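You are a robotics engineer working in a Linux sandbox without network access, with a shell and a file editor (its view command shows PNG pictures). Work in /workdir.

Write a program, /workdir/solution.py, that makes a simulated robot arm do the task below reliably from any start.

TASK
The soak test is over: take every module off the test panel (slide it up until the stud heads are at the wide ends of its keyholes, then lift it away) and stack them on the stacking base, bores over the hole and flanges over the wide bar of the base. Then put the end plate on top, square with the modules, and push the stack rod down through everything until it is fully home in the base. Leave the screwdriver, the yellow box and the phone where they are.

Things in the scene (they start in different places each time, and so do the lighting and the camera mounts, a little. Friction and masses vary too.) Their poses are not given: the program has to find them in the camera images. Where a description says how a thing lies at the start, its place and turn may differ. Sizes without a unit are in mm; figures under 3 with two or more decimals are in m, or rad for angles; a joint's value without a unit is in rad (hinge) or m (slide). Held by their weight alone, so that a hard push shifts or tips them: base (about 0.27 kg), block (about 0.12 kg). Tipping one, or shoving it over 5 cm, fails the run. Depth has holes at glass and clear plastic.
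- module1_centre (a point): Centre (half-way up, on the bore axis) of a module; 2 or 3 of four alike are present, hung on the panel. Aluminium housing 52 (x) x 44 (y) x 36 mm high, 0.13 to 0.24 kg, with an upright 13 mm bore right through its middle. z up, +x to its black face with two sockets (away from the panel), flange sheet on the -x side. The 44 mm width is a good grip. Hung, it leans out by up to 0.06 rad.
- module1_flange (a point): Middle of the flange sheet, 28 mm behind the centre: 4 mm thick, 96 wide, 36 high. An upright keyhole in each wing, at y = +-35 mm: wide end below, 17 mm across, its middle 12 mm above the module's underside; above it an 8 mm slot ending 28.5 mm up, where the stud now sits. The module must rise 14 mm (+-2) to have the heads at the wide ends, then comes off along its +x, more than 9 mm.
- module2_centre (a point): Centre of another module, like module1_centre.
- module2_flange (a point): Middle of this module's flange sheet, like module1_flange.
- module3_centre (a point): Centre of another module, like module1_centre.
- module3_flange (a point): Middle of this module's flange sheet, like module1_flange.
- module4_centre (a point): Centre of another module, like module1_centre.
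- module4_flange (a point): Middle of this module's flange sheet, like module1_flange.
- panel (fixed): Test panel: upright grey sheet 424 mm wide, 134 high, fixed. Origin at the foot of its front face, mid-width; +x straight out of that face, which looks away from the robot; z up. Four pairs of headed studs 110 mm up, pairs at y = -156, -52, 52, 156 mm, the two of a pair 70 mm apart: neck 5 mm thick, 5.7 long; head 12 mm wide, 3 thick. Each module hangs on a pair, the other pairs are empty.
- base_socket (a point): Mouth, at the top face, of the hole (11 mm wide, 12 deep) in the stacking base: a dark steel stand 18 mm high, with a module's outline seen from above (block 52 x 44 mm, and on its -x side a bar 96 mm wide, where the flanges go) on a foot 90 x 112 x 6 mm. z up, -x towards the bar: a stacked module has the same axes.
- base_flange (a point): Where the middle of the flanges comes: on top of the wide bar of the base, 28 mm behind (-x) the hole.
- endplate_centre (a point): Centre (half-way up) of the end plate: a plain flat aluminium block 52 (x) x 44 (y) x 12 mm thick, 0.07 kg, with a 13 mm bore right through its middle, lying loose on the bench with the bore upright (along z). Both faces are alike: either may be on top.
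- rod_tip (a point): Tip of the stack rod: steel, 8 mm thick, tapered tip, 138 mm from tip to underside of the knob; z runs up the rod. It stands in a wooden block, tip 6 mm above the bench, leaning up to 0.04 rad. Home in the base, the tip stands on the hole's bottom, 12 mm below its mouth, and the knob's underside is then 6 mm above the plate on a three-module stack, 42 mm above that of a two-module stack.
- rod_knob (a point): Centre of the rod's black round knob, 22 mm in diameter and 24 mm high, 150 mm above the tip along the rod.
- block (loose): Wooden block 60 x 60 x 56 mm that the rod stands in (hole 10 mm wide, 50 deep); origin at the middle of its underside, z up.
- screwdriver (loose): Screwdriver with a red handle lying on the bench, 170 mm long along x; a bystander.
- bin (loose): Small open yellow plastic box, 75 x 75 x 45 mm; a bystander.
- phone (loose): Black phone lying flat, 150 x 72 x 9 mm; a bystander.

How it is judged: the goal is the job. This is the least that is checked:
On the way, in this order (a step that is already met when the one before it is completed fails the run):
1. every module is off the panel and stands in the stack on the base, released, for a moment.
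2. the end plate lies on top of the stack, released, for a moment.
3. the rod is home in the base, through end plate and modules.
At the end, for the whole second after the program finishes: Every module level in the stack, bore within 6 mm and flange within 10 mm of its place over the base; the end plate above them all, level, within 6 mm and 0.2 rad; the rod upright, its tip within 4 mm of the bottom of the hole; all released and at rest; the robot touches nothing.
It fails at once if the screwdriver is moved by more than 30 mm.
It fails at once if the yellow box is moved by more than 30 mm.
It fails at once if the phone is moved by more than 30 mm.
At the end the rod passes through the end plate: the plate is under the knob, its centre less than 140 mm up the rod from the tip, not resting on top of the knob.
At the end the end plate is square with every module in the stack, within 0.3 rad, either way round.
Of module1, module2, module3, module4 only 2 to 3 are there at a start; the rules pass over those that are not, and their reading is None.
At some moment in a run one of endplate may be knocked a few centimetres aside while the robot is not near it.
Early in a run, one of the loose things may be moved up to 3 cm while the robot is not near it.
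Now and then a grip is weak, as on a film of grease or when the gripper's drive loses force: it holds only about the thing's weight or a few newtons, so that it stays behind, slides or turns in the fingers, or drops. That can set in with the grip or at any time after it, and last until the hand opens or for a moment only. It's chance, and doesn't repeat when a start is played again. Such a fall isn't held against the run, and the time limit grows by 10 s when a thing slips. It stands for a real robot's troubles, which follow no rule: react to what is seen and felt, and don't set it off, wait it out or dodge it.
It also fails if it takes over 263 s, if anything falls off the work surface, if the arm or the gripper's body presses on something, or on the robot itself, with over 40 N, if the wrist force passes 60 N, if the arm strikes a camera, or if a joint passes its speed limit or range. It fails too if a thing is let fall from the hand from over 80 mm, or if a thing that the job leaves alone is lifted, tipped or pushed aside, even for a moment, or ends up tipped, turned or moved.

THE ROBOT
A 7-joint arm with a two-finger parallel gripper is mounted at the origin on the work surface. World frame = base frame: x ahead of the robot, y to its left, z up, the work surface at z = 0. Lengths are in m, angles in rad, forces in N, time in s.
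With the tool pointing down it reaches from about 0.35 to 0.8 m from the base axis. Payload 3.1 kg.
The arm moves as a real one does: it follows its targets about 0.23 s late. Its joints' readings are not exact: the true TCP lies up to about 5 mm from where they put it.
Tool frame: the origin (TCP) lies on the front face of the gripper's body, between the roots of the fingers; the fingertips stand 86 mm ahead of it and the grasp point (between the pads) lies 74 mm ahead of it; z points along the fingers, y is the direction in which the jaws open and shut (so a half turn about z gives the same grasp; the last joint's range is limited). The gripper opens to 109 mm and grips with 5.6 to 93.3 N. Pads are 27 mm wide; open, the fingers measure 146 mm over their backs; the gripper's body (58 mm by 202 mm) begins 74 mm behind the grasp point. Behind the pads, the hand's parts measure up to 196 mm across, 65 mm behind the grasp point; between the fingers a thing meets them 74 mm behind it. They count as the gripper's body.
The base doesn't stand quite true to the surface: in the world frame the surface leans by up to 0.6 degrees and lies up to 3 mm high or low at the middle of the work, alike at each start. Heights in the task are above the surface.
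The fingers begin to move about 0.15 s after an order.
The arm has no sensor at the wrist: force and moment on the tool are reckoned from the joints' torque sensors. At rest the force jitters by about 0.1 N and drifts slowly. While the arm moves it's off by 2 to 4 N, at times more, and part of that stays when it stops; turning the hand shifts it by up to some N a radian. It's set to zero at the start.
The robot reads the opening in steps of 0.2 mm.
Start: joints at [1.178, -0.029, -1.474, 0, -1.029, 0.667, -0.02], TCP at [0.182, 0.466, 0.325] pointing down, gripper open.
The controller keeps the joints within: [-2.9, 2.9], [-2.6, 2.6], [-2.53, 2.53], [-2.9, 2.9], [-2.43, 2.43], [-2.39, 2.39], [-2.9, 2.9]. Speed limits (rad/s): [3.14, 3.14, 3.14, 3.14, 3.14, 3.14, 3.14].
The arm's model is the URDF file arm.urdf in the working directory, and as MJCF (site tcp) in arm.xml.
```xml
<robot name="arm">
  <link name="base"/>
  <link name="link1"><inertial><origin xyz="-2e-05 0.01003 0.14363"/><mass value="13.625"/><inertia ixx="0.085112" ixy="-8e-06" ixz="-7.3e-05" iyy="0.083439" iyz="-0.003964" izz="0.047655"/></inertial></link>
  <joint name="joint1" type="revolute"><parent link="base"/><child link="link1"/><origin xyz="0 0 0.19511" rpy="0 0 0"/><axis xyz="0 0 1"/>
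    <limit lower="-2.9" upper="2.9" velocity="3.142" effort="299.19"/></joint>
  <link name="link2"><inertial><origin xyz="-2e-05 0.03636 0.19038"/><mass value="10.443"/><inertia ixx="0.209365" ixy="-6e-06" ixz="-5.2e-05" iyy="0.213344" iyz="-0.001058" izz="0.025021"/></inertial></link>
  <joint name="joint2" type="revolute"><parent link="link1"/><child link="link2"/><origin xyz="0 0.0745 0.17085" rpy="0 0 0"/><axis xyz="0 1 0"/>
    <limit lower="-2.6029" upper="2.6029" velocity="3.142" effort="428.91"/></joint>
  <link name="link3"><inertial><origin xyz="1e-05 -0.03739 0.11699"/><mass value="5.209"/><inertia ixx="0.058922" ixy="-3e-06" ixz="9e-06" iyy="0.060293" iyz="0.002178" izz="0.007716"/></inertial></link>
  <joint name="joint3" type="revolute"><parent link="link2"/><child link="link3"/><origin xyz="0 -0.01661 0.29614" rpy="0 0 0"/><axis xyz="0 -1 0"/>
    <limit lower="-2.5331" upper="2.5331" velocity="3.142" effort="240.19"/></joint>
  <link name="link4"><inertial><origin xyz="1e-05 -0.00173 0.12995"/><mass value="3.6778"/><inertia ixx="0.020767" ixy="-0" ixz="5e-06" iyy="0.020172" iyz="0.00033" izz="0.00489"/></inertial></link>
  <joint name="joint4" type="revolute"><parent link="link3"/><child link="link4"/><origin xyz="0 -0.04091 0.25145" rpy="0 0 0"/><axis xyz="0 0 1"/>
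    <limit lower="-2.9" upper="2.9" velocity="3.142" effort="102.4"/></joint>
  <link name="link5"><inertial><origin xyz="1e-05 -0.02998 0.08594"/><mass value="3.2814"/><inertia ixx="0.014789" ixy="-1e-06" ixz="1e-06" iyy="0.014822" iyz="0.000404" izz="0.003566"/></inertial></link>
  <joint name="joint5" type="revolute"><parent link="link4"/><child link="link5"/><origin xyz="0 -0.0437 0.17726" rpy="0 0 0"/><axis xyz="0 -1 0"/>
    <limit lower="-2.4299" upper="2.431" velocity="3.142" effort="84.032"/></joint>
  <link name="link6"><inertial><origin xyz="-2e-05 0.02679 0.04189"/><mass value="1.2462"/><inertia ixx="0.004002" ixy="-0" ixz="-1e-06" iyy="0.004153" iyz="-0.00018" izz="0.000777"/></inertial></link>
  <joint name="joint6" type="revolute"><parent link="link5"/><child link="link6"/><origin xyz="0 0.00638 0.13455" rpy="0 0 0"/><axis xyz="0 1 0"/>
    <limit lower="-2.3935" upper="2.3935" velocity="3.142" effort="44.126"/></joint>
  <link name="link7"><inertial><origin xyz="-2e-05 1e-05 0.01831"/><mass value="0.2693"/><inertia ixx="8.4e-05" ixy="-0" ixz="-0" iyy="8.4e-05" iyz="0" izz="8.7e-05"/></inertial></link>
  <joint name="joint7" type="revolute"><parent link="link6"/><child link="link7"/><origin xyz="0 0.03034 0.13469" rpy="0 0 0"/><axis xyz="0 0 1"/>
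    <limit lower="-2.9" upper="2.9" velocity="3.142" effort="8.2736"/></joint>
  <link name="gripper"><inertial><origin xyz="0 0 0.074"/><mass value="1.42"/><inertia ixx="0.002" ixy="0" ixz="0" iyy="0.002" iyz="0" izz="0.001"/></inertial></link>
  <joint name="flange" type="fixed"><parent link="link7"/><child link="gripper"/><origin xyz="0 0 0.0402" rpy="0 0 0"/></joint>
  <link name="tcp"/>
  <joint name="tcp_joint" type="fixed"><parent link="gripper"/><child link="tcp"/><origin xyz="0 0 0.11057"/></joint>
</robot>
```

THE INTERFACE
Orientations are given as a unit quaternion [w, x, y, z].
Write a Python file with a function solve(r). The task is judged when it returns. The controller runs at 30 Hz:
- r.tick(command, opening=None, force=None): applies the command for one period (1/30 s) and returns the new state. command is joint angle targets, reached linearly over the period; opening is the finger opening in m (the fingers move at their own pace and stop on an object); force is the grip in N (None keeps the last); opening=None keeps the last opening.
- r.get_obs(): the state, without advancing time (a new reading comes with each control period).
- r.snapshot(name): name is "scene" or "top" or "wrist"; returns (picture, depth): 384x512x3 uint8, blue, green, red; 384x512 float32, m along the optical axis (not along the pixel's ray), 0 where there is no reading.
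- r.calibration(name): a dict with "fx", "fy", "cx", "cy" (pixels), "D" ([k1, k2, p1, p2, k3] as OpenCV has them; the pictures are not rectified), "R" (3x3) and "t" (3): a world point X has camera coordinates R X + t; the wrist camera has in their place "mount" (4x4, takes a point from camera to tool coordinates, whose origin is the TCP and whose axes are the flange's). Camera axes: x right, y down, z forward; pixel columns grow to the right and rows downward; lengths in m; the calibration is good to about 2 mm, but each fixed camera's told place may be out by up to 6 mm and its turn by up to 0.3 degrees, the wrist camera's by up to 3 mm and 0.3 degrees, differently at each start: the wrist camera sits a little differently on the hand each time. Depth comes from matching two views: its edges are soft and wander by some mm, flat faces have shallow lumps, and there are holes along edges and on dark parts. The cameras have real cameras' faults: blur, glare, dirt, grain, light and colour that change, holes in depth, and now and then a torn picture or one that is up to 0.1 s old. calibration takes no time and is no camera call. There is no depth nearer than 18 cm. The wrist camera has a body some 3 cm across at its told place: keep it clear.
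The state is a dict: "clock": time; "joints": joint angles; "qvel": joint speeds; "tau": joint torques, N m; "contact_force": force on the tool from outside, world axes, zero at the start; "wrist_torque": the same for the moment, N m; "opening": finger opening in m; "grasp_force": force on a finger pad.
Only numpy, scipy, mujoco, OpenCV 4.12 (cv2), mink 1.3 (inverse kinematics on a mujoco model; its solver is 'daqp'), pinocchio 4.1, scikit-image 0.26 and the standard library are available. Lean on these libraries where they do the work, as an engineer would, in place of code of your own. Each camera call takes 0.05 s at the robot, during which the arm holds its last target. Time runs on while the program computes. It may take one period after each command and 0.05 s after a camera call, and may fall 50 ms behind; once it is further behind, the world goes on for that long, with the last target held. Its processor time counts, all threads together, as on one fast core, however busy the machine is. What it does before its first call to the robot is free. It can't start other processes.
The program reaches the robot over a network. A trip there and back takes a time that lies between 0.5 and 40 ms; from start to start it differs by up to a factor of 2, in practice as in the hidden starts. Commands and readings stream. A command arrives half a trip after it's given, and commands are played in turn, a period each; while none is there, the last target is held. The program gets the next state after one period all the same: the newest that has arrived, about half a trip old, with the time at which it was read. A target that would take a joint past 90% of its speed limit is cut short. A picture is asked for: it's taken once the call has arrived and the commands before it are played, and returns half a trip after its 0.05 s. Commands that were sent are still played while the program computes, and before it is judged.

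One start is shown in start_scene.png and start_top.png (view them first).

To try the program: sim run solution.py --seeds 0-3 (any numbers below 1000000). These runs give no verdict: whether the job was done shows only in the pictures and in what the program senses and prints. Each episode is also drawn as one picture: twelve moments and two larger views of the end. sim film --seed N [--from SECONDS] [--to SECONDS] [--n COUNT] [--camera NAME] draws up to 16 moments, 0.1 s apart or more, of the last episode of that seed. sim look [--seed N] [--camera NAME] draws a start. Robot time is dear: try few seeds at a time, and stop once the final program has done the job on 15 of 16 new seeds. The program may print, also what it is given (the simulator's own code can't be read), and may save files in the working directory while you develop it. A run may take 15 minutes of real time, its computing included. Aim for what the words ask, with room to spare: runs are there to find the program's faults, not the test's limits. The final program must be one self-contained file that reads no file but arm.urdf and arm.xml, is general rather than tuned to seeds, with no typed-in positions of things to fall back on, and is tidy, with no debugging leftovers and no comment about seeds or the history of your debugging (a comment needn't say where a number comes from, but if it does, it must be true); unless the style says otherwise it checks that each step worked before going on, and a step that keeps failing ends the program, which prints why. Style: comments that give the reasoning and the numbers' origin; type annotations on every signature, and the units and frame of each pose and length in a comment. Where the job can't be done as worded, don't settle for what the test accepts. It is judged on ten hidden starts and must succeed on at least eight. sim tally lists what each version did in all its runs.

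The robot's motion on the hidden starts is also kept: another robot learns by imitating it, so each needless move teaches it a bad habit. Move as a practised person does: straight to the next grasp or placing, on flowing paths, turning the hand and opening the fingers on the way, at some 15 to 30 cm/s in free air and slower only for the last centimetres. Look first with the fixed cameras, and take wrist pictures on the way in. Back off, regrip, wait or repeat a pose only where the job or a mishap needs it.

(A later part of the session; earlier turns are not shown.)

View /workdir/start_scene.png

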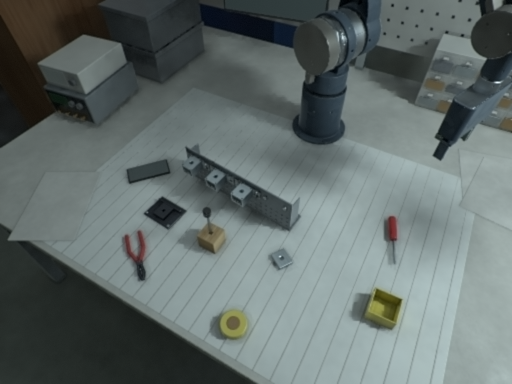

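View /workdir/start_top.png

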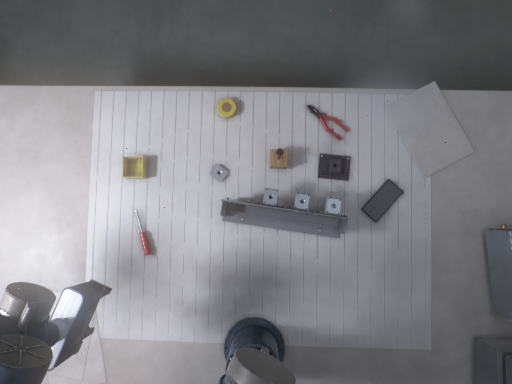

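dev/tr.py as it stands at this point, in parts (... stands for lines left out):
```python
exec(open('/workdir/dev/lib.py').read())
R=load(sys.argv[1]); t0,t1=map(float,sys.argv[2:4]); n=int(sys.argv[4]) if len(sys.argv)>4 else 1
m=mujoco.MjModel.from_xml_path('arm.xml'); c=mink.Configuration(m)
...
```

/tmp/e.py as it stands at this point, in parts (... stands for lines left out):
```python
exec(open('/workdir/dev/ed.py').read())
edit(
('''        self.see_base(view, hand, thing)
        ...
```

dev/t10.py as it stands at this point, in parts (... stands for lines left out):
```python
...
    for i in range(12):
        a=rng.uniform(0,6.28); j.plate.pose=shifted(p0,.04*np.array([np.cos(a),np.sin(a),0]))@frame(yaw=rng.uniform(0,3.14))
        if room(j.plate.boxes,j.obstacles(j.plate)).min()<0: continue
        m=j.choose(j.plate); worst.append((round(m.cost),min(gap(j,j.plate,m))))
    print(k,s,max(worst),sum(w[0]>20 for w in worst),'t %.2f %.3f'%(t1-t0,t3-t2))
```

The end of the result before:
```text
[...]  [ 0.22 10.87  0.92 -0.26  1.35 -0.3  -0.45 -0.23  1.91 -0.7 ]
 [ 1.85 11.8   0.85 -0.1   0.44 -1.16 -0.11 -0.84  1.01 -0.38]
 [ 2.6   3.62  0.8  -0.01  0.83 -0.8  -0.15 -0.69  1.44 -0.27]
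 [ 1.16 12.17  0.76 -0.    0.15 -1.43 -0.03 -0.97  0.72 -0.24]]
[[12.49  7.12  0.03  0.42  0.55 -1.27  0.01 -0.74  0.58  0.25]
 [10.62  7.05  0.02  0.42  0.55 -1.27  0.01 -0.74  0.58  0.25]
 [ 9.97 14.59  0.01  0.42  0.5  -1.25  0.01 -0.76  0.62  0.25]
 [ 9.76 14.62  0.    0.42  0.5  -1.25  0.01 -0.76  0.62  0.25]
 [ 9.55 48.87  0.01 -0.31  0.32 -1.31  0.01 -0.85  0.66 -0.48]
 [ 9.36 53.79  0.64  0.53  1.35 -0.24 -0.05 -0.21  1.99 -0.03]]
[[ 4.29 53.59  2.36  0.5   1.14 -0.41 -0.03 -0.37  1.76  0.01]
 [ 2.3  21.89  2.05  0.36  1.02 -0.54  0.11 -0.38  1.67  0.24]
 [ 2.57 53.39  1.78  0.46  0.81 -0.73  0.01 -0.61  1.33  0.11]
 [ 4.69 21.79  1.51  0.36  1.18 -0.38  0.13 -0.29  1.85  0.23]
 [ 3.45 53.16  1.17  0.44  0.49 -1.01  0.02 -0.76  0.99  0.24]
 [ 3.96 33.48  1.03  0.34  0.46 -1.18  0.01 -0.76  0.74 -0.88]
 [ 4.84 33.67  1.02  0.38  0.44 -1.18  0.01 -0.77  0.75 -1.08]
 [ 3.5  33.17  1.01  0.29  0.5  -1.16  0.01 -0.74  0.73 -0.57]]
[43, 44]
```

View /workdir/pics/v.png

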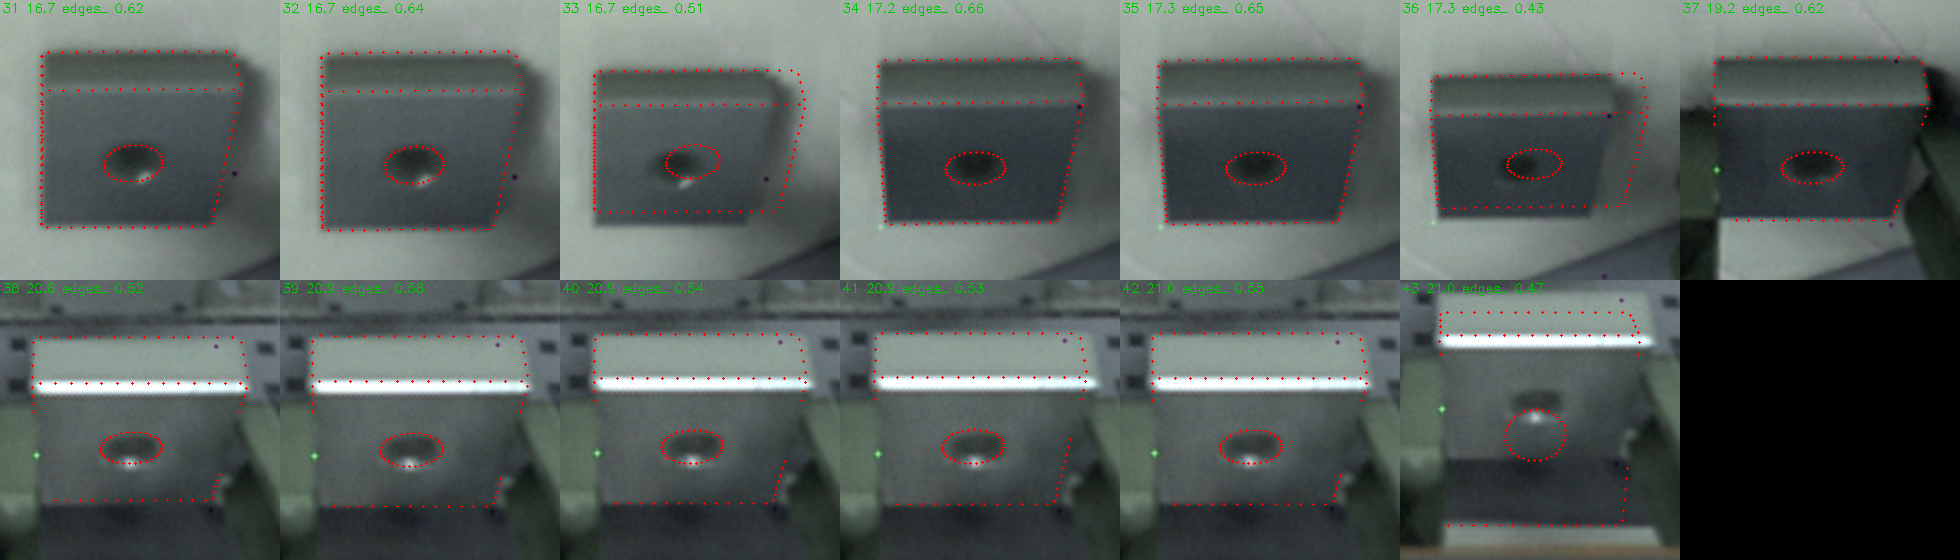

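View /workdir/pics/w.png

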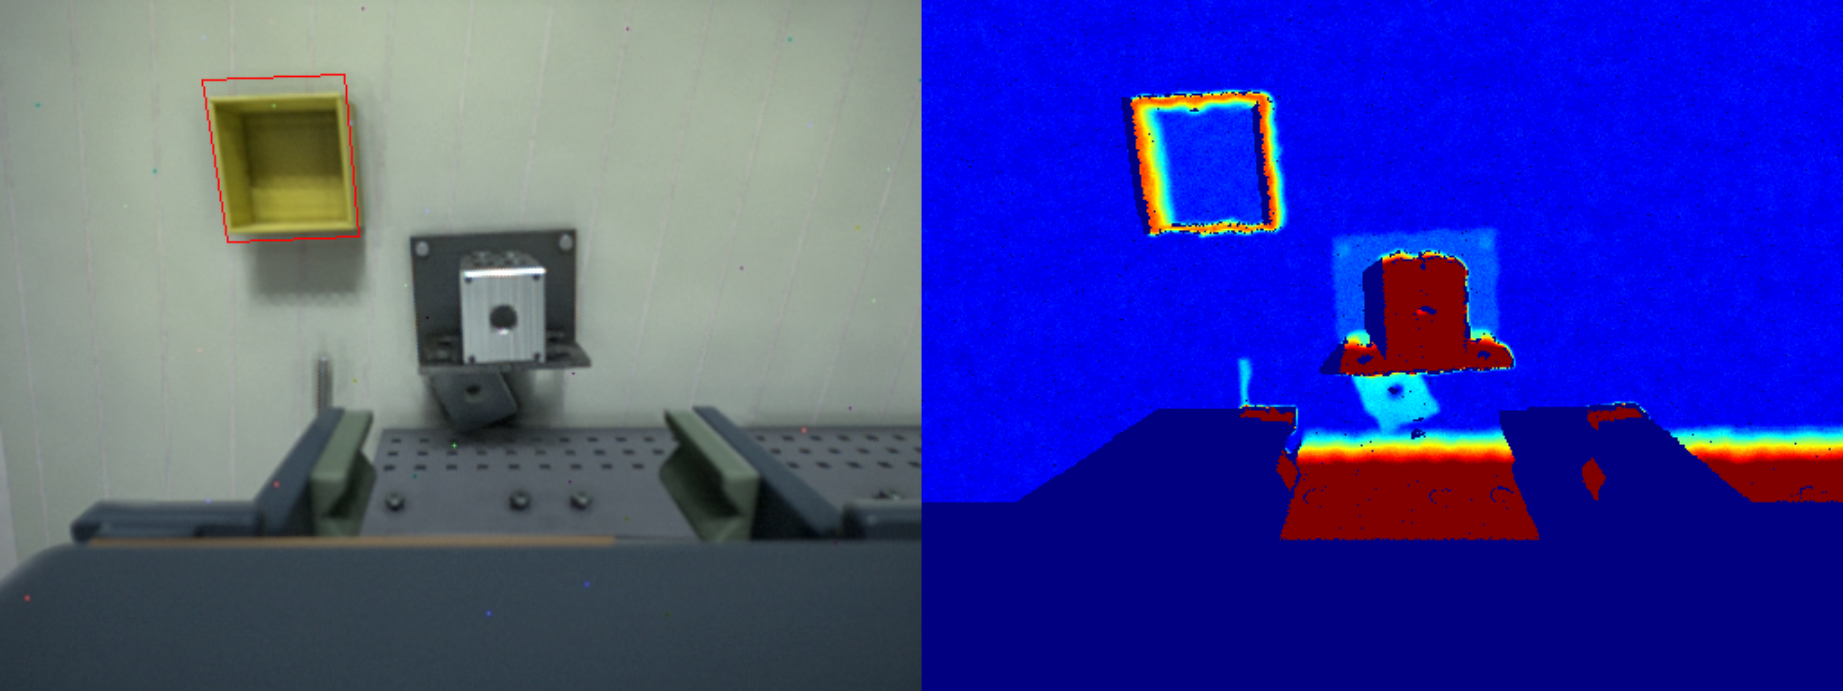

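```bash
cd /workdir && python3 dev/tr.py 10 17.2 19.0 2 | cut -c1-150; python3 - <<'E'
exec(open('/workdir/dev/lib.py').read())
for k in (10,11,12):
    R=load(k)
    for t,n,d in R['ev']:
        if n=='pick end':
            i=max(i for i,s in enumerate(R['shots']) if s[2]<=t); v=view(R,i); P=v.points(np.s_[::5,::5]); H=d['hand']
            st=[s for _,_,s in R['ticks'] if s['clock']<=t][-1]
            print(k,round(t,1),'n',np.sum(np.abs(P[:,2])<.04),'hand z %.1f'%(H[2,3]*1e3),'heights',np.array([view(R,j).height_of(H[:3,3]) for j in (i-2,i-1,i)])*1e3,'normal',v.normal*1e3,'in_hand',co(np.linalg.inv(d['in_hand'])),'%.1f'%(st['opening']*1e3))
E
```

```text
17.23 [590.8  44.8  37.3] [ 595.4   43.5   48.5 -594.   607.4   16.5] [-6.5  2.   2.2] 68.0 68.1 0 see_resting
17.34 [589.3  45.9  34.9] [ 592.5   44.4   41.2 -587.9  610.6   15.6] [-6.6  1.2  0.6] 68.0 68.1 0
17.41 [587.9  46.9  32.4] [ 592.    44.7   39.5 -586.2  609.5   16.4] [-6.4  1.2  1.8] 68.0 68.1 0 see_resting end feel_down
17.48 [586.8  47.3  29.6] [ 591.4   45.1   37.4 -585.5  608.3   17. ] [-5.6  1.3  2.3] 68.0 68.1 0
17.54 [586.1  46.9  26.6] [ 589.6   45.8   34.7 -585.1  609.8   16.4] [-6.3  1.2  1.7] 68.0 68.1 0
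17.61 [585.2  47.   23.8] [ 588.1   46.3   32.2 -583.6  610.5   16. ] [-6.4  1.5  1.5] 68.0 68.1 0
17.68 [583.7  48.2  21.6] [ 587.5   46.5   30.3 -581.4  609.3   16.6] [-6.6  1.4  1.5] 68.0 68.1 0
17.74 [582.1  49.5  19.3] [ 587.4   46.7   28.4 -579.6  607.1   17.6] [-5.8  1.8  1.9] 68.0 68.1 0
17.81 [580.9  50.4  17.1] [ 586.3   47.3   25.9 -578.8  606.9   17.7] [-5.9  1.7  2.5] 68.0 68.1 0
17.88 [580.1  50.9  15.8] [ 584.2   48.3   22.8 -578.7  608.7   16.8] [-5.8  1.6  1.9] 68.0 68.1 0
17.94 [579.7  51.2  15.1] [ 582.2   49.3   20.  -578.8  610.5   15.9] [-6.3  1.8  1.7] 68.0 68.1 0
18.01 [579.6  51.3  14.9] [ 581.    50.    17.9 -578.9  611.1   15.5] [-6.5  1.9  1.5] 68.0 68.1 0
18.07 [579.6  51.2  14.9] [ 580.3   50.5   16.5 -578.7  610.9   15.6] [-6.4  1.9  1.9] 0.0 68.1 0 feel_down end
18.14 [579.7  51.1  15.2] [ 580.1   50.7   15.8 -578.8  610.5   15.6] [-4.  -0.5  6.8] 0.0 68.1 3
18.21 [579.8  51.1  15.3] [ 580.2   50.7   16.  -578.9  609.7   15.8] [-6.5  0.6  3. ] 0.0 67.2 0
18.27 [579.8  51.1  15.3] [ 579.5   50.8   15.9 -578.9  610.9   15.2] [-6.4  0.4  4.8] 0.0 58.5 2
18.34 [579.8  51.1  15.3] [ 579.3   50.8   15.9 -578.7  611.1   15.2] [-6.4  0.7  5.2] 0.0 46.2 2
18.46 [579.8  51.1  15.3] [ 579.4   50.9   15.8 -578.7  610.7   15.4] [-7.   0.1  6.2] 0.0 43.8 25 pick end lift lift end place
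18.52 [579.8  51.1  15.5] [ 579.4   50.9   15.8 -578.6  610.7   15.4] [-7.   0.   6.7] 0.0 43.8 25
18.59 [579.8  51.1  18.7] [ 579.4   50.9   15.8 -578.6  610.6   15.4] [-7.1 -0.1  6.9] 0.0 43.8 25
18.66 [579.8  51.6  26.5] [ 579.4   50.9   15.9 -578.6  610.2   15.5] [-7.   0.2  4.5] 0.0 43.8 25
18.73 [579.9  57.1  37.5] [ 579.7   51.1   16.3 -578.1  609.    16.4] [-6.   1.  -0.6] 0.0 43.8 25
18.79 [580.2  70.5  49.4] [ 579.4   51.6   19.8 -576.2  609.2   15.9] [-6.1 -0.  -2.1] 0.0 43.8 25
18.86 [580.5  87.2  61.4] [ 578.6   54.3   27.5 -565.7  611.7   14.1] [-7.  -1.8 -1.1] 0.0 43.8 25
18.93 [580.8 101.8  72.8] [ 579.8   61.2   37.7 -539.5  610.    14.9] [-6.1 -2.6 -0.3] 0.0 43.8 25
18.99 [581.1 114.9  83.9] [ 581.    73.2   49.4 -500.8  608.2   16.8] [-5.6 -1.6  0.5] 0.0 43.8 25
10 3.9 n 4857 hand z 105.6 heights [102.99 103.02 103.27] normal [  5.17 -11.51 999.92] in_hand [ 0.83 -0.23  2.83  0.   -1.57  0.  ] 43.9
10 10.7 n 4813 hand z 103.8 heights [102.83 102.93 103.04] normal [  4.89 -12.23 999.91] in_hand [ 0.41 -0.29  2.59  0.   -1.03  0.  ] 43.9
10 18.5 n 909 hand z 15.8 heights [15.07 20.6  15.58] normal [ -0.56 -17.07 999.85] in_hand [  -4.07    0.81    9.81 3141.59  601.34   -0.  ] 43.8
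11 5.5 n 2306 hand z 100.7 heights [102.51 102.48 102.52] normal [  4.19 -13.48 999.9 ] in_hand [  0.05  -0.09   2.2    0.   799.76   0.  ] 43.9
11 13.9 n 3860 hand z 103.2 heights [103.09 103.01 103.01] normal [  2.74  -8.6  999.96] in_hand [ 0.7  -0.03  2.56  0.   -1.64 -0.  ] 43.9
11 22.9 n 4378 hand z 104.0 heights [102.98 102.98 103.02] normal [  2.71  -8.35 999.96] in_hand [ 0.83  0.04  2.6   0.   -1.73  0.  ] 43.9
11 31.7 n 2286 hand z 12.3 heights [13.36 14.86 13.3 ] normal [  2.29  -8.54 999.96] in_hand [ 0.    0.02  7.33  0.   -0.55  0.  ] 43.8
11 37.1 n 2496 hand z 13.5 heights [14.54 14.91 14.52] normal [  2.76  -8.19 999.96] in_hand [  -0.49    0.17    8.47 3141.59   -0.52    0.  ] 43.8
11 44.9 n 5366 hand z 157.9 heights [157.49 157.44 157.47] normal [  2.63  -8.32 999.96] in_hand [ 0.85 -0.14  1.5   0.   -1.73  0.  ] 21.5
12 4.0 n 4865 hand z 105.5 heights [102.93 103.01 103.16] normal [  5.35 -11.31 999.92] in_hand [ 0.38 -0.27  2.71  0.   -1.16  0.  ] 43.9
12 10.7 n 4824 hand z 103.8 heights [102.85 102.95 103.06] normal [  4.94 -12.41 999.91] in_hand [ 0.32 -0.3   2.58  0.   -1.01  0.  ] 43.9
12 19.2 n 1117 hand z 20.8 heights [25.93 20.32 20.53] normal [  0.07 -16.66 999.86] in_hand [  -5.25    0.31   14.29 3141.59  599.41    0.  ] 43.0
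12 32.3 n 2463 hand z 16.2 heights [15.34 14.91 14.95] normal [  7.75  -9.93 999.92] in_hand [   0.41    0.14    8.94 1570.8    -0.55    0.  ] 51.8
12 40.1 n 5010 hand z 157.0 heights [159.8  157.42 157.51] normal [  3.62 -12.04 999.92] in_hand [ 0.21 -0.47  1.52  0.   -0.88 -0.  ] 21.5
```

```bash
cd /workdir && cp solution.py dev/v3.py && cat > /tmp/e.py <<'E'
exec(open('/workdir/dev/ed.py').read())
edit(
('''    """The six arguments of `frame` that give a pose."""''','''def yaw_of''','''    """The six arguments of `frame` that give a pose, or each of many."""
    turns = (np.arctan2(pose[..., 1, 0], pose[..., 0, 0]), -np.arcsin(np.clip(pose[..., 2, 0], -1, 1)),
             np.arctan2(pose[..., 2, 1], pose[..., 2, 2]))
    return np.concatenate([pose[..., :3, 3], np.stack(turns, axis=-1)], axis=-1)


'''),
('''def wrap(angle''','''def angle_between''',''),
('''def room(moving''','''# ------------------------------------------------------------------------------ pictures''','''def room(moving: Array, fixed: Array) -> Array:
    """The gap (m, negative: overlap) from each of some world boxes to each of some others; never
    more than the true distance."""
    _, apart, extent = separations(moving[..., None, :, :], fixed)
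    return (np.abs(apart) - extent).max(axis=-1)


'''),
('''    def slopes(self''','''    def vivid(self) -> Array:
        """Which pixels are wood, red or yellow; judged against the bench, as the light varies."""
        blue, _, red = cv2.split(cv2.blur(self.colour, (3, 3)))
        warmth = (red - blue) / (red + blue + 20)
        return warmth > np.median(warmth[np.abs(self.heights) < 5 * MM]) + 0.07

    def slopes(self'''),
('''    def vivid(self) -> Array:
        """Which cells''','''    def dots''','''    def vivid(self) -> Array:
        """Which cells are wood, red or yellow."""
        return self.draw(self.view.vivid().astype(np.float32)) > 0.5

'''),
('''    """The hand at an opening (m), in the hand frame: fingers, their slides, body, camera, wrist."""''',
 '''    """The hand at an opening (m), in the hand frame: fingers, their slides, body, camera, wrist.
    Body and camera are drawn out upward, so that they also cover the way in."""'''),
('''box((-29, 29), (-101, 101), (74, 184)),
                     box((29, 105), (0, 40), (145, 185)),''','''box((-29, 29), (-101, 101), (74, 260)),
                     box((29, 105), (0, 40), (145, 260)),'''),
('''    cost: float  # how much worse than the plain grip it is, in rad of turning
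''','''    cost: float  # how much worse than the plain grip it is, in rad of turning
    twist: float = 0.0  # rad about its z: the hand comes askew, and the closing pads turn it square

    @property
    def approach(self) -> Array:
        """The hand in the thing's frame before the pads close."""
        return frame(yaw=self.twist) @ self.hand

    @property
    def span(self) -> float:
        """How wide (m) the thing is across the jaws before they close; its other side is 52 mm at most."""
        return self.width * np.cos(self.twist) + 52 * MM * abs(np.sin(self.twist))
'''),
('''    """Either pair of sides, tilted''','''@dataclass(frozen=True, eq=False)
class Kind''','''    """Either pair of sides, with the fingertips' lowest corner 2 mm over the plate's underside
    (they were felt to be like a 22 mm wide square). Tilt, twist and offset make room for the hand's
    body beside the panel or the stack. The steepest grips, and those across the thickness, are for
    a plate that stands on edge."""
    for quarter in range(4):
        about, width = frame(yaw=quarter * np.pi / 2), (52 if quarter % 2 else 44) * MM
        for pitch in np.outer((1, -1), (0.0, 0.15, 0.3, 0.45, 0.6, 0.8, 1.2, 1.55)).ravel()[1:]:
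            z = 12 * np.cos(pitch) + 11 * abs(np.sin(pitch)) - 4
            for x in (0, 11, -11) if abs(pitch) < 0.4 or abs(pitch) > 1 else (0,):
                for twist in np.arange(-4 + quarter % 2, 5 - quarter % 2) * 0.2 if abs(pitch) < 0.4 else (0.0,):
                    yield Grip(about @ frame(x * MM, 0.0, z * MM, pitch=pitch), width,
                               3 * abs(pitch) + 0.3 * (quarter % 2) + 0.05 * abs(x) + 3 * abs(twist), twist)
        for flip in (0.0, np.pi):
            yield Grip(about @ frame(y=-12 * MM, roll=np.pi / 2) @ frame(yaw=flip), 12 * MM, 4.0)


'''),
('''    force: float  # N: ten times its weight or more, yet it slides before a snag overloads the wrist
''','''    force: float  # N: ten times its weight or more, yet it slides before a snag overloads the wrist

    def __post_init__(self) -> None:
        self.approaches = np.array([grip.approach for grip in self.grips])
        self.spans = np.array([grip.span for grip in self.grips])
        self.costs = np.array([grip.cost for grip in self.grips])
'''),
('''@dataclass(frozen=True, eq=False)
class Kind''','''@dataclass(eq=False)
class Kind'''),
('''    lost: bool = False  # it has to be searched for, starting at `pose`
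''','''    lost: bool = False  # it has to be searched for, starting at `pose`
    by_base: Array | None = None  # its pose in the socket's frame, if it was found beside the stack
'''),
('''def strays(''','''    _, labels''','''def strays(view: View, known: Array, among: Array | bool = True) -> list[Array]:
    """World points (m), cluster by cluster, of what stands on the bench outside the `known` world
    boxes, `among` some pixels. Steep steps are left out, as their depth hangs in mid-air."""
    heights = np.nan_to_num(view.heights)
    steep = cv2.morphologyEx(heights, cv2.MORPH_GRADIENT, np.ones((3, 3))) > 9 * MM
    mask = (heights > 3.5 * MM) & ~steep & among
    mask[mask] = ~inside(view.points(mask), known, 5 * MM)
'''),
('''np.bincount(labels) > 150)]''','''np.bincount(labels) > 100)]'''),
('''    (x, y), (length, width), degrees = cv2.minAreaRect((points[:, :2] / MM).astype(np.float32))
    top = np.percentile(view.height_of(points), 95) / MM
''','''    heights = view.height_of(points) / MM
    top = np.percentile(heights, 95)
    (x, y), (length, width), degrees = cv2.minAreaRect((points[heights > 0.3 * top, :2] / MM).astype(np.float32))
'''),
('''on the three widest patches''','''on the widest patches'''),
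('''len(spots) < 3 and''','''len(spots) < 4 and'''),
('''axis=2) < 60 * MM] = -1''','''axis=2) < 80 * MM] = -1'''),
('''    """The arguments of `frame` for a world pose of the hand, its''','''class Arm''','''    """The arguments of `frame` for one or many world poses of the hand, with the yaw within half
    a turn of the arm's own heading, so that no leg winds the last joint through its stop."""
    result, heading = unframe(hand), np.arctan2(hand[..., 1, 3], hand[..., 0, 3])
    result[..., 3] = heading + (result[..., 3] - heading + np.pi) % (2 * np.pi) - np.pi
    return result


def turning(start: Array, end: Array) -> Array:
    """How far (rad) the hand turns between world poses (broadcast)."""
    return np.linalg.norm((coordinates(end) - coordinates(start))[..., 3:], axis=-1)


'''),
('''        """Whether the arm gets to a world pose''','''    def route''','''        """Whether the arm gets to a world pose of the hand and to the way in above it, with its
        joints 0.15 rad short of their stops and the elbow still bent, as near full stretch the
        joints race. The plain case, pointing down, needs no working out."""
        if hand[2, 2] > 0.99 and abs(yaw_of(hand)) < 1.8 and 0.38 < np.hypot(*hand[:2, 3]) < 0.72:
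            return True
        self.scratch.update(self.target.q)
        above = hand @ frame(z=80 * MM)
        for waypoint in np.linspace(self.recent[0], coordinates(above), 5)[1:-1]:
            self.solve(self.scratch, frame(*waypoint), 2)
        for pose in (above, hand):
            self.solve(self.scratch, pose, 5)
            joints = self.scratch.q
            free = (np.abs(joints) < self.scratch.model.jnt_range[:, 1] - 0.15).all() and joints[2] < -0.3
            if not free or distance_between(self.hand_at(joints), pose) > 2 * MM:
                return False
        return True

'''),
('''        way = np.array([coordinates(pose) for pose in (self.end, *np.reshape(poses, (-1, 4, 4)))])''',
 '''        way = coordinates(np.array([self.end, *np.reshape(poses, (-1, 4, 4))]))'''),
('''BUMP = 20.0  # N: a new force that stops any move; half the lower of the two limits''','''BUMP = 28.0  # N: a new force that stops any move; the limits are 40 and 60 N'''),
('''ATTEMPTS = 10 ''','''ATTEMPTS = 12 '''),
('''SPARE = 24 * MM  # the jaws open this much wider than the thing
''','''SPARES = (24 * MM, 10 * MM)  # the jaws open this much wider than the thing: as a rule, and at a pinch
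'''),
('''    grip: Grip
    turn: float = 0.0 ''','''    grip: Grip
    spare: float = SPARES[0]  # m
    tight: bool = False  # the hand has little room where it takes the thing
    turn: float = 0.0 '''),
('''class Job:
''','''def crowding(hands: Array, openings: Array, around: Array, bench: Array) -> Array:
    """The cost (rad) of too little room for the hand at many world poses and openings (m) among
    the world boxes `around` and over the `bench`; infinite if it doesn't fit."""
    shut = hand_boxes(0.0)
    boxes = hands[:, None] @ (shut + np.reshape(openings, (-1, 1, 1, 1)) * (hand_boxes(1.0) - shut))
    near = room(boxes[:1, 4] @ np.diag([8, 3, 3, 1]), around)[0] < 0.3 * (np.ptp(hands[:, :3, 3], axis=0).max() > 0.1)
    gaps = room(boxes, np.concatenate([bench, around]))
    fingers, body = gaps[:, :2].min(axis=1), gaps[:, 2:].min(axis=1)
    # The fingers are meant to come close to things; their boxes' sharp corners may graze the bench.
    # The rest should have 16 mm, as the fixed cameras may be out by half that, and must have 5 mm.
    fits = (fingers[:, 0] > -1 * MM) & (fingers[:, 1:] > 1 * MM).all(axis=1) & (body > 5 * MM).all(axis=1)
    cost = np.sum(np.maximum(16 * MM - body[:, 1:], 0) ** 2 + np.maximum(6 * MM - fingers[:, 1:], 0) ** 2, axis=1)
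    return np.where(fits, cost / (6 * MM) ** 2, np.inf)


class Job:
'''.replace('''    near = room(boxes[:1, 4] @ np.diag([8, 3, 3, 1]), around)[0] < 0.3 * (np.ptp(hands[:, :3, 3], axis=0).max() > 0.1)
''','')),
('''        # World poses: the foot''','''        self.scene = views[1]
        # World poses: the foot'''),
('''        self.snags = 0  # how often the rod has stopped short
''','''        self.snags = 0  # how often the rod has stopped short
        self.boxed_in: Thing | None = None  # a fallen thing that the stack keeps the hand from
'''),
('''    def see_clutter(''','''    def fit_load(''','''    def see_clutter(self, view: View, hand: Array) -> None:
        """Note the other things in a wrist picture."""
        clusters = strays(view, np.concatenate([self.obstacles(self.held), self.screens(hand)]))
        self.clutter = np.reshape([box_around(view, points) for points in clusters], (-1, 4, 4))

    def see_panel(self, view: View, hand: Array) -> None:
        """Correct the panel's distance by the depth of its face near the hand, under any modules."""
        local = np.linalg.inv(self.panel)
        x, y, z = carry(local, view.points(np.s_[::2, ::2])).T
        face = (np.abs(x) < 9 * MM) & (z > 30 * MM) & (z < 80 * MM) & (np.abs(y - (local @ hand)[1, 3]) < 0.12)
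        if face.sum() > 100 and (local @ view.pose)[0, 3] > 40 * MM:
            self.panel = self.panel @ frame(np.median(x[face]))

    def plate_is_gone(self) -> bool:
        """Whether the scene camera finds the stack's top the plate's 12 mm too low. On the hung
        modules' tops it read 2.4 mm low, give or take 1.7, in recorded pictures."""
        view = View(self.arm.robot.snapshot("scene"), self.scene.lens, self.scene.pose)
        top = self.seat(self.plate) @ frame(z=PLATE.top)
        points = view.points(view.window(top[None, :3, 3], 30))
        proud = view.height_of(points) - (len(self.modules) * 36 + 30) * MM
        proud = proud[(np.linalg.norm(points[:, :2] - top[:2, 3], axis=1) < 17 * MM) & (np.abs(proud + 6 * MM) < 22 * MM)]
        return len(proud) > 25 and np.median(proud) < -8.5 * MM

'''),
('''        best = fit
        for start in (frame(z=-drop''','''    # ---- moving''','''        # Some of many tries always look a little better, so another pose has to be clearly so.
        best = Fit(fit.pose, fit.support, fit.score + 0.08)
        for start in (frame(z=-drop * MM, pitch=pitch) @ self.in_hand for pitch in pitches for drop in (0, 7, 14)):
            spread = (0.5, 0.3, 3, 0, 0, 0) if self.held.kind is ROD else (2, 0.3, 3, 0, 80, 0)
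            best = max(best, self.fit_load(view, hand, start, spread), key=lambda option: option.score)
            if best.support > 0.75:
                break
        if best.support > SUPPORT:
            self.in_hand = best.pose
        return False

'''),
('''mouth: float,
                legs: Sequence[tuple[float, float]]) -> bool:''','''mouth: float,
                legs: Sequence[tuple[float, float]], hover: float = HOVER) -> bool:'''),
('''`legs` are the way
        in: (m before the goal, m/s)."""''','''`legs` are the way
        in: (m before the goal, m/s); it begins `hover` (m) before the mouth."""'''),
('''        hover = mouth + HOVER
''','''        hover += mouth
'''),
('''        # moment at which it was taken matters little.
''','''        # moment at which it was taken tells only on the depth. If the two disagree, one was stale.
'''),
('''        look(2)
''','''        first = before(0.0)
        if look(2) and distance_between(first, before(0.0)) > 2.5 * MM:
            look(1)
'''),
('''    def rests(self''','''    def is_due''','''    def rests(self, thing: Thing) -> list[tuple[Array, float]]:
        """World poses off the stack, with their costs (rad), in which a thing may be set down to
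        take it anew: the rod in its block, the others on bare bench, upright or else as they lay.
        From its flange a module can be stood up in one more move."""
        if thing.kind is ROD:
            return [(self.block @ frame(z=100 * MM, yaw=yaw_of(self.base) - yaw_of(self.block) + turn), 0.0)
                    for turn in ROD.turns]
        leans = [(frame(), 6.0), *[(frame(pitch=-np.pi / 2), 10.0)] * (thing.kind is MODULE), (thing.lean, 14.0)]
        poses = [(frame(z=-lowest(lean @ thing.kind.boxes), yaw=yaw_of(self.base) + yaw) @ lean, cost)
                 for lean, cost in leans for yaw in np.arange(8) * np.pi / 4]
        return [(spot @ pose, cost) for spot in self.spots for pose, cost in poses]

'''),
('''        """Whether all that goes under a thing is on the stack."""
        return len(self.stack) >= {MODULE: 0, PLATE: len(self.modules), ROD: len(self.modules) + 1}[thing.kind]
''','''        """Whether all that goes under a thing is on the stack, and the stack may grow."""
        under = {MODULE: 0, PLATE: len(self.modules), ROD: len(self.modules) + 1}[thing.kind]
        return len(self.stack) >= under and self.boxed_in in (None, thing)
'''),
('''    def choose(self''','''    # ---- the steps''','''    def ways_to_take(self, thing: Thing, around: Array) -> Iterable[tuple[Move, float]]:
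        """The grips that have room among some world boxes, roughly the cheapest first, as moves
        without a place. With each goes the least cost (rad) that it or any later one can have."""
        kind = thing.kind
        hands = thing.pose @ kind.approaches
        costs = kind.costs + turning(self.arm.end, hands)
        order = np.argsort(costs)
        order = order[hands[order, 2, 2] > STEEPEST]
        for some in np.array_split(order, 1 + len(order) // 24):  # few at a time, as the first usually does
            extra = np.array([crowding(hands[some], kind.spans[some] + spare, around, self.bench(thing.height, thing.pose))
                              + (spare < SPARES[0]) for spare in SPARES])
            for k in np.argsort(costs[some] + extra.min(axis=0)):
                if np.isfinite(least := extra[:, k].min()):
                    yield Move(kind.grips[some[k]], SPARES[extra[:, k].argmin()], least > 0.9,
                               cost=costs[some[k]] + least), costs[some[0]]

    def choose(self, thing: Thing) -> Move:
        """The move with the least turning of the hand and enough room at both ends; its cost is
        infinite if there is none. A thing that is held keeps its grip and is set down."""
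        due = not self.held and self.is_due(thing)
        places = [(self.seat(thing, turn), 0.0, turn, None) for turn in thing.kind.turns if due]
        if not due or not (thing.parked or thing is self.rod):
            places += [(pose, cost, 0.0, pose) for pose, cost in self.rests(thing)]
        best, around = Move(self.move.grip), np.concatenate([self.obstacles(thing), self.clutter])
        if not places:
            return best
        poses, fees = np.array([place[0] for place in places]), np.array([place[1] for place in places])
        takes = [(Move(self.move.grip, cost=0.0), 0.0)] if self.held else self.ways_to_take(thing, around)
        for count, (move, bound) in enumerate(takes):
            if bound + fees.min() >= best.cost or (count > 40 and np.isfinite(best.cost)):
                break
            pick = self.arm.end if self.held else thing.pose @ move.grip.approach
            hands = poses @ move.grip.hand
            costs = np.where(hands[:, 2, 2] > STEEPEST, move.cost + fees + turning(pick, hands), np.inf)
            some = np.argsort(costs)[:12]
            some = some[costs[some] < best.cost]
            if len(some) == 0 or not (self.held or self.arm.reaches(pick)):
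                continue
            costs = costs[some] + crowding(hands[some], move.grip.width + move.spare, around, self.bench(18 * MM, self.base))
            for cost, k in sorted(zip(costs, some)):
                if cost < best.cost and self.arm.reaches(hands[k]):
                    best = replace(move, turn=places[k][2], spot=places[k][3], cost=cost)
        return best

'''),
('''import dataclass, field''','''import dataclass, field, replace'''),
('''BUMP = ''','''STEEPEST = 0.4  # cosine of the hand's greatest slant, 66 degrees
BUMP = '''),
('''            """Settle the move, and open''','''        # The fingers take 0.3 s''','''            """Settle the move, and open the fingers for it on the way."""
            self.move = self.choose(thing)
            if np.isinf(self.move.cost):
                raise thing.missed("the hand has no room to take it and put it down")
            self.arm.opening = self.move.grip.span + self.move.spare

        def goal() -> tuple[Array, Array]:
            """The grasp, reached along the fingers."""
            hand = thing.pose @ self.move.grip.approach
            return hand, hand[:3, 2]

        def see(view: View, hand: Array) -> bool:
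            """Find the thing. While the fingers are still clear of it, another move may suit better.
            Beside the stack it may be hidden on the way in, so there the base stands in for it."""
            if thing.by_base is not None:
                self.see_base(view, hand, thing)
                thing.pose = self.base @ thing.by_base
                return True
            if not (self.see_parked_rod(view, hand) if thing is self.rod and thing.parked
                    else self.see_resting(view, hand, thing)):
                return False
            if distance_between(hand, goal()[0]) > mouth + 35 * MM and thing.kind is not ROD:
                if not thing.parked:
                    self.step()
                    self.see_clutter(view, hand)
                self.step()
                plan()
            return True

        plan()
        # The fingertips, 12 mm ahead of the grasp point, draw level with the thing here.
        mouth = 12 * MM - lowest(frame(roll=np.pi) @ np.linalg.inv(self.move.grip.approach) @ thing.kind.boxes)
        hanging = thing.kind is MODULE and thing.parked  # nothing is near under the fingertips
        legs = [(0.0, NEAR)] if hanging else [(mouth + 28 * MM, NEAR), (3 * MM, CLOSE), (0.0, 1.5 * CREEP)]
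        if not self.home_in(goal, see, mouth, legs, HOVER * (2 if self.move.tight and not hanging else 1)):
            raise thing.missed("the wrist camera does not show it where it should be")
'''),
('''        width = self.move.grip.width
        self.arm.opening,''','''    def unhook''','''        if thing is self.rod and self.plate in self.stack and self.plate_is_gone():
            self.stack.remove(self.plate)
            raise self.plate.missed("it must wait, as the end plate is no longer on the stack")
        grip = self.move.grip
        self.arm.opening, self.arm.grip_force = 0.0, thing.kind.force
        self.play(lambda: self.arm.state["grasp_force"] > 0.7 * thing.kind.force
                  and self.arm.state["opening"] < grip.width + 1 * MM, patience=0.8)
        opening = self.arm.state["opening"]
        if not grip.width - 2.5 * MM < opening < grip.span + 2.5 * MM:
            raise thing.missed(f"the fingers closed to {opening / MM:.0f} mm, not {grip.width / MM:.0f}")
        if self.arm.state["grasp_force"] < 0.5 * thing.kind.force:
            raise Trouble("the grip does not build up")
        # The pads centre it and turn it square. Along them it stays as it was found, but for the
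        # height, which this picture at rest tells better than those taken on the move.
        view, hand = self.arm.look()
        found = shifted(goal()[0], (thing.height - view.height_of(thing.pose[:3, 3])) * UP)
        x, _, z, _, pitch, _ = unframe(np.linalg.inv(hand) @ found)
        self.held, self.in_hand, thing.by_base = thing, frame(x, 0.0, z, pitch=pitch) @ np.linalg.inv(grip.hand), None
        if opening > grip.width + 2.5 * MM:
            self.in_hand = self.in_hand @ frame(yaw=-grip.twist)
            raise Awkward("it is wedged askew in the fingers")
        fit = self.fit_load(view, hand, self.in_hand, (1.0 + 8 * abs(grip.twist), 0.5, 0, 0, 0, 0))
        if fit.support > SUPPORT:
            self.in_hand = fit.pose

'''),
('''        else:
            self.arm.route(shifted(self.arm.end, 15 * MM * UP), 1.5 * NEAR)
''','''        elif self.move.tight:  # out the way the hand came in
            self.arm.route(self.arm.end @ frame(z=2 * HOVER), NEAR)
            self.move.tight = False
        else:
            self.arm.route(shifted(self.arm.end, 15 * MM * UP), 1.5 * NEAR)
        if thing is self.boxed_in:
            self.boxed_in = None
'''),
('''            if min(room(end @ hand_boxes(self.move.grip.width + SPARE)[2:], self.obstacles(thing)).min() - 1 * MM,
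                   room(end @ hand_boxes(0.0)[:2], under).min()) < 0 or not self.arm.reaches(end):
''','''            body = room(end @ hand_boxes(self.move.grip.width + self.move.spare)[2:], self.obstacles(thing)).min()
            # Fingertips well past the thing's underside would land on the stack before it does.
            if body < 3 * MM or room(end @ hand_boxes(0.0)[:2], under).min() < -4 * MM or not self.arm.reaches(end):
'''),
('''            thing.parked, thing.lean = thing.kind is ROD''','''    def let_go(''','''            thing.parked, thing.lean = thing.kind is ROD, frame()
            thing.height = 156 * MM if thing.parked else thing.kind.top
            thing.lost = short > 5 * MM or thing.pose[2, 2] < 0.97  # there's no telling how it settles

'''),
('''max(self.move.grip.width + SPARE, self.arm.state["opening"] + 6 * MM)''','''min(max(self.move.grip.width + self.move.spare, self.arm.state["opening"] + 6 * MM), 0.108)'''),
('''    def look_down(''','''    def note_rest(''','''    def look_down(self, x: float, y: float) -> tuple[View, Array]:
        """Bring the wrist camera over a world point (m), above all that stands on the bench. Returns
        its picture and the hand's world pose, and notes where things may be set down."""
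        hand = frame(x, y, 0.23, yaw_of(self.panel)) @ frame(-self.arm.mount[0, 3] + 15 * MM)
        hand[:2, 3] *= np.clip(np.hypot(*hand[:2, 3]), 0.39, 0.71) / np.hypot(*hand[:2, 3])
        self.travel(hand)
        self.play(lambda: self.arm.arrived(1.5 * MM))
        view, hand = self.arm.look()
        self.spots = bare_spots(view, np.array([x, y, 0.0]))
        return view, hand

    def find(self, view: View, hand: Array, thing: Thing) -> bool:
        """Find a lost thing in a wrist picture, however it lies, and note what stands around it."""
        base_seen = np.linalg.norm((hand - self.base)[:2, 3]) < 0.2 and self.see_base(view, hand)
        self.see_panel(view, hand)
        if thing is self.rod and np.linalg.norm((thing.pose - self.block)[:2, 3]) < 50 * MM:
            thing.parked = self.see_parked_rod(view, hand)
            if thing.parked:
                thing.lost = False
                return True
        # Colour and height part it from a box or a 9 mm phone that it has come to lie against.
        among = ~view.vivid() & (view.heights > (0.0 if thing is self.rod else 10.3 * MM))
        screens = np.concatenate([self.obstacles(), self.screens(hand)])
        fits = [fit for points in strays(view, screens, among) if (fit := recognise(view, thing.kind, points, screens))]
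        if not fits:
            return False
        self.note_rest(view, thing, max(fits, key=lambda fit: fit.score).pose)
        self.see_clutter(view, hand)
        if thing.kind is PLATE and thing.lean[2, 2] < 0.6:  # on edge, either face may serve as its top
            cost = self.choose(thing).cost
            other = replace(thing, pose=thing.pose @ frame(roll=np.pi), lean=thing.lean @ frame(roll=np.pi))
            thing.pose, thing.lean, other.pose, other.lean = other.pose, other.lean, thing.pose, thing.lean
            if self.choose(thing).cost > cost:
                thing.pose, thing.lean = other.pose, other.lean
        beside = base_seen and 40 * MM < np.linalg.norm((thing.pose - self.base)[:2, 3]) < 0.13 and not thing.parked
        thing.by_base = np.linalg.inv(self.base) @ thing.pose if beside else None
        return True

    def search(self, thing: Thing) -> None:
        """Look for a lost thing where it was last known, then all round (a rod may roll), and see
        whether it has upset the stack in falling."""
        self.arm.opening = 100 * MM  # the fingers then hide least
        x, y = thing.pose[:2, 3]
        for dx, dy in ((0.0, 0.0), (-0.1, 0.12), (0.1, 0.2), (0.1, -0.2), (-0.1, -0.12), (-0.2, 0.0)):
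            if self.find(*self.look_down(x + dx, y + dy), thing) or self.find(*self.arm.look(), thing):
                break
        else:
            raise GiveUp(f"the {thing.kind.name} is nowhere to be seen")
        covered = np.linalg.norm((thing.pose - self.base)[:2, 3]) < 40 * MM and thing.height > 50 * MM
        if self.stack and not covered and np.hypot(x - self.base[0, 3], y - self.base[1, 3]) < 0.1:
            if np.linalg.norm((self.arm.hand - self.base)[:2, 3]) > 0.17:
                self.look_down(*self.base[:2, 3])
            self.stack_stands()

'''),
('''            self.see_clutter(view, hand)
            self.spots = bare_spots(view, hand[:3, 3])
        if isinstance(trouble, Awkward):
            self.move = self.choose(thing)
''','''            self.see_base(view, hand)
            self.see_clutter(view, hand)
        if isinstance(trouble, Awkward) or self.move.spot is not None:
            self.move = self.choose(thing)
            if np.isinf(self.move.cost):
                raise GiveUp(f"there is nowhere to set the {thing.kind.name} down")
'''),
('''        modules = [thing for thing in left if thing.kind is MODULE]''','''    def deliver(''','''        modules = [thing for thing in left if thing.kind is MODULE]
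        if len(modules) > 1 and all(module.parked and not module.lost for module in modules):
            # Nearest first, unless another one hangs where the hand will need room at the base.
            return min(modules, key=lambda m: self.choose(m).cost + distance_between(m.pose, self.arm.end))
        thing = self.boxed_in or min(modules, key=lambda module: (not module.lost, module.parked), default=left[0])
        if self.stack and not thing.lost and thing.by_base is not None and np.isinf(self.choose(thing).cost):
            print(f"{thing.kind.name}: the stack keeps the hand from it, so the top comes off for now")
            self.boxed_in, thing.lost = thing, True
            return self.stack.pop()
        return thing

'''),
)
E
python3 /tmp/e.py; grep -n "SPARE\b\|wrap(\|room(" solution.py; sed -i 's/+SPARE)/+SPARES[0])/; s/m=j.choose(j.plate); worst.append((round(m.cost)/m=j.choose(j.plate); worst.append((round(min(m.cost,99))/' dev/t10.py; python3 dev/t10.py
```

```text
125:def room(moving: Array, fixed: Array) -> Array:
1000:    gaps = room(boxes, np.concatenate([bench, around]))
1604:            body = room(end @ hand_boxes(self.move.grip.width + self.move.spare)[2:], self.obstacles(thing)).min()
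1606:            if body < 3 * MM or room(end @ hand_boxes(0.0)[:2], under).min() < -4 * MM or not self.arm.reaches(end):
0 ['plate z8 y0.0 p-0.00 c1.4 [68, 62]'] (3, 53) 0 t 1.18 0.024
1 ['plate z8 y0.0 p-0.00 c3.5 [26, 75]'] (8, 14) 0 t 1.24 0.152
2 ['plate z8 y3.1 p-0.00 c2.1 [-25, 65]'] (4, -1) 0 t 0.80 0.037
3 ['z2 y0.0 p0.55 c2.6 [37, 13]', 'z2 y0.0 p-0.00 c0.7 [35, 14]', 'plate z8 y0.0 p-0.00 c0.5 [50, 71]'] (3, -3) 0 t 0.84 0.031
4 ['z12 y0.0 p-0.00 c1.0 [15, 127]', 'plate z8 y-1.6 p-0.00 c1.9 [94, 84]'] (2, 127) 0 t 1.29 0.028
5 ['plate z8 y0.0 p-0.00 c0.0 [81, 122]'] (2, 77) 0 t 1.19 0.030
6 ['plate z8 y0.0 p-0.00 c0.4 [69, 147]'] (2, 92) 0 t 0.95 0.024
7 ['plate z8 y-1.6 p-0.00 c1.9 [61, 62]'] (3, 51) 0 t 0.91 0.029
8 ['z2 y0.0 p0.30 c3.3 [42, 23]', 'z2 y0.0 p-0.00 c1.6 [35, 15]', 'plate z11 y0.0 p0.30 c1.4 [14, 50]'] (2, 35) 0 t 1.04 0.051
9 ['plate z8 y3.1 p-0.00 c0.2 [30, 79]'] (3, 29) 0 t 1.03 0.035
10 ['plate z8 y-1.6 p-0.00 c1.9 [21, 98]'] (3, 19) 0 t 1.00 0.029
11 ['plate z10 y-1.6 p0.15 c3.0 [2, 77]'] (4, -31) 0 t 0.86 0.132
12 ['plate z8 y-1.6 p-0.00 c1.9 [22, 83]'] (4, -24) 0 t 0.78 0.035
13 ['plate z8 y0.0 p-0.00 c2.6 [24, 95]'] (3, 30) 0 t 0.73 0.058
14 ['plate z8 y3.1 p-0.00 c0.3 [23, 85]'] (3, 22) 0 t 0.90 0.024
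15 ['plate z8 y0.0 p-0.00 c1.3 [83, 83]'] (2, 74) 0 t 0.86 0.024
16 ['plate z8 y3.1 p-0.00 c1.4 [61, 93]'] (2, 61) 0 t 0.92 0.026
17 ['plate z8 y0.0 p-0.00 c0.5 [61, 118]'] (2, 70) 0 t 0.82 0.029
18 ['plate z8 y3.1 p-0.00 c1.7 [74, 78]'] (2, 78) 0 t 0.75 0.027
19 ['plate z8 y0.0 p-0.00 c0.2 [69, 51]'] (2, 51) 0 t 0.77 0.028
20 ['plate z8 y-1.6 p-0.00 c1.9 [57, 98]'] (3, 42) 0 t 0.84 0.038
21 ['z12 y0.0 p-0.00 c2.1 [17, 20]', 'plate z8 y3.1 p-0.00 c1.9 [96, 73]'] (2, 73) 0 t 1.06 0.026
22 ['plate z8 y0.0 p-0.00 c3.7 [-2, 84]'] (99, 19) 1 t 1.35 0.225
23 ['plate z8 y-1.6 p-0.00 c1.9 [47, 106]'] (2, 106) 0 t 0.98 0.029
24 ['plate z8 y-1.6 p-0.00 c1.9 [80, 80]'] (2, 98) 0 t 0.87 0.026
25 ['plate z8 y0.0 p-0.00 c1.2 [61, 79]'] (3, 59) 0 t 1.11 0.025
26 ['plate z8 y0.0 p-0.00 c0.2 [25, 137]'] (2, 92) 0 t 0.92 0.028
27 ['plate z8 y3.1 p-0.00 c2.4 [73, 87]'] (2, 50) 0 t 1.11 0.031
```

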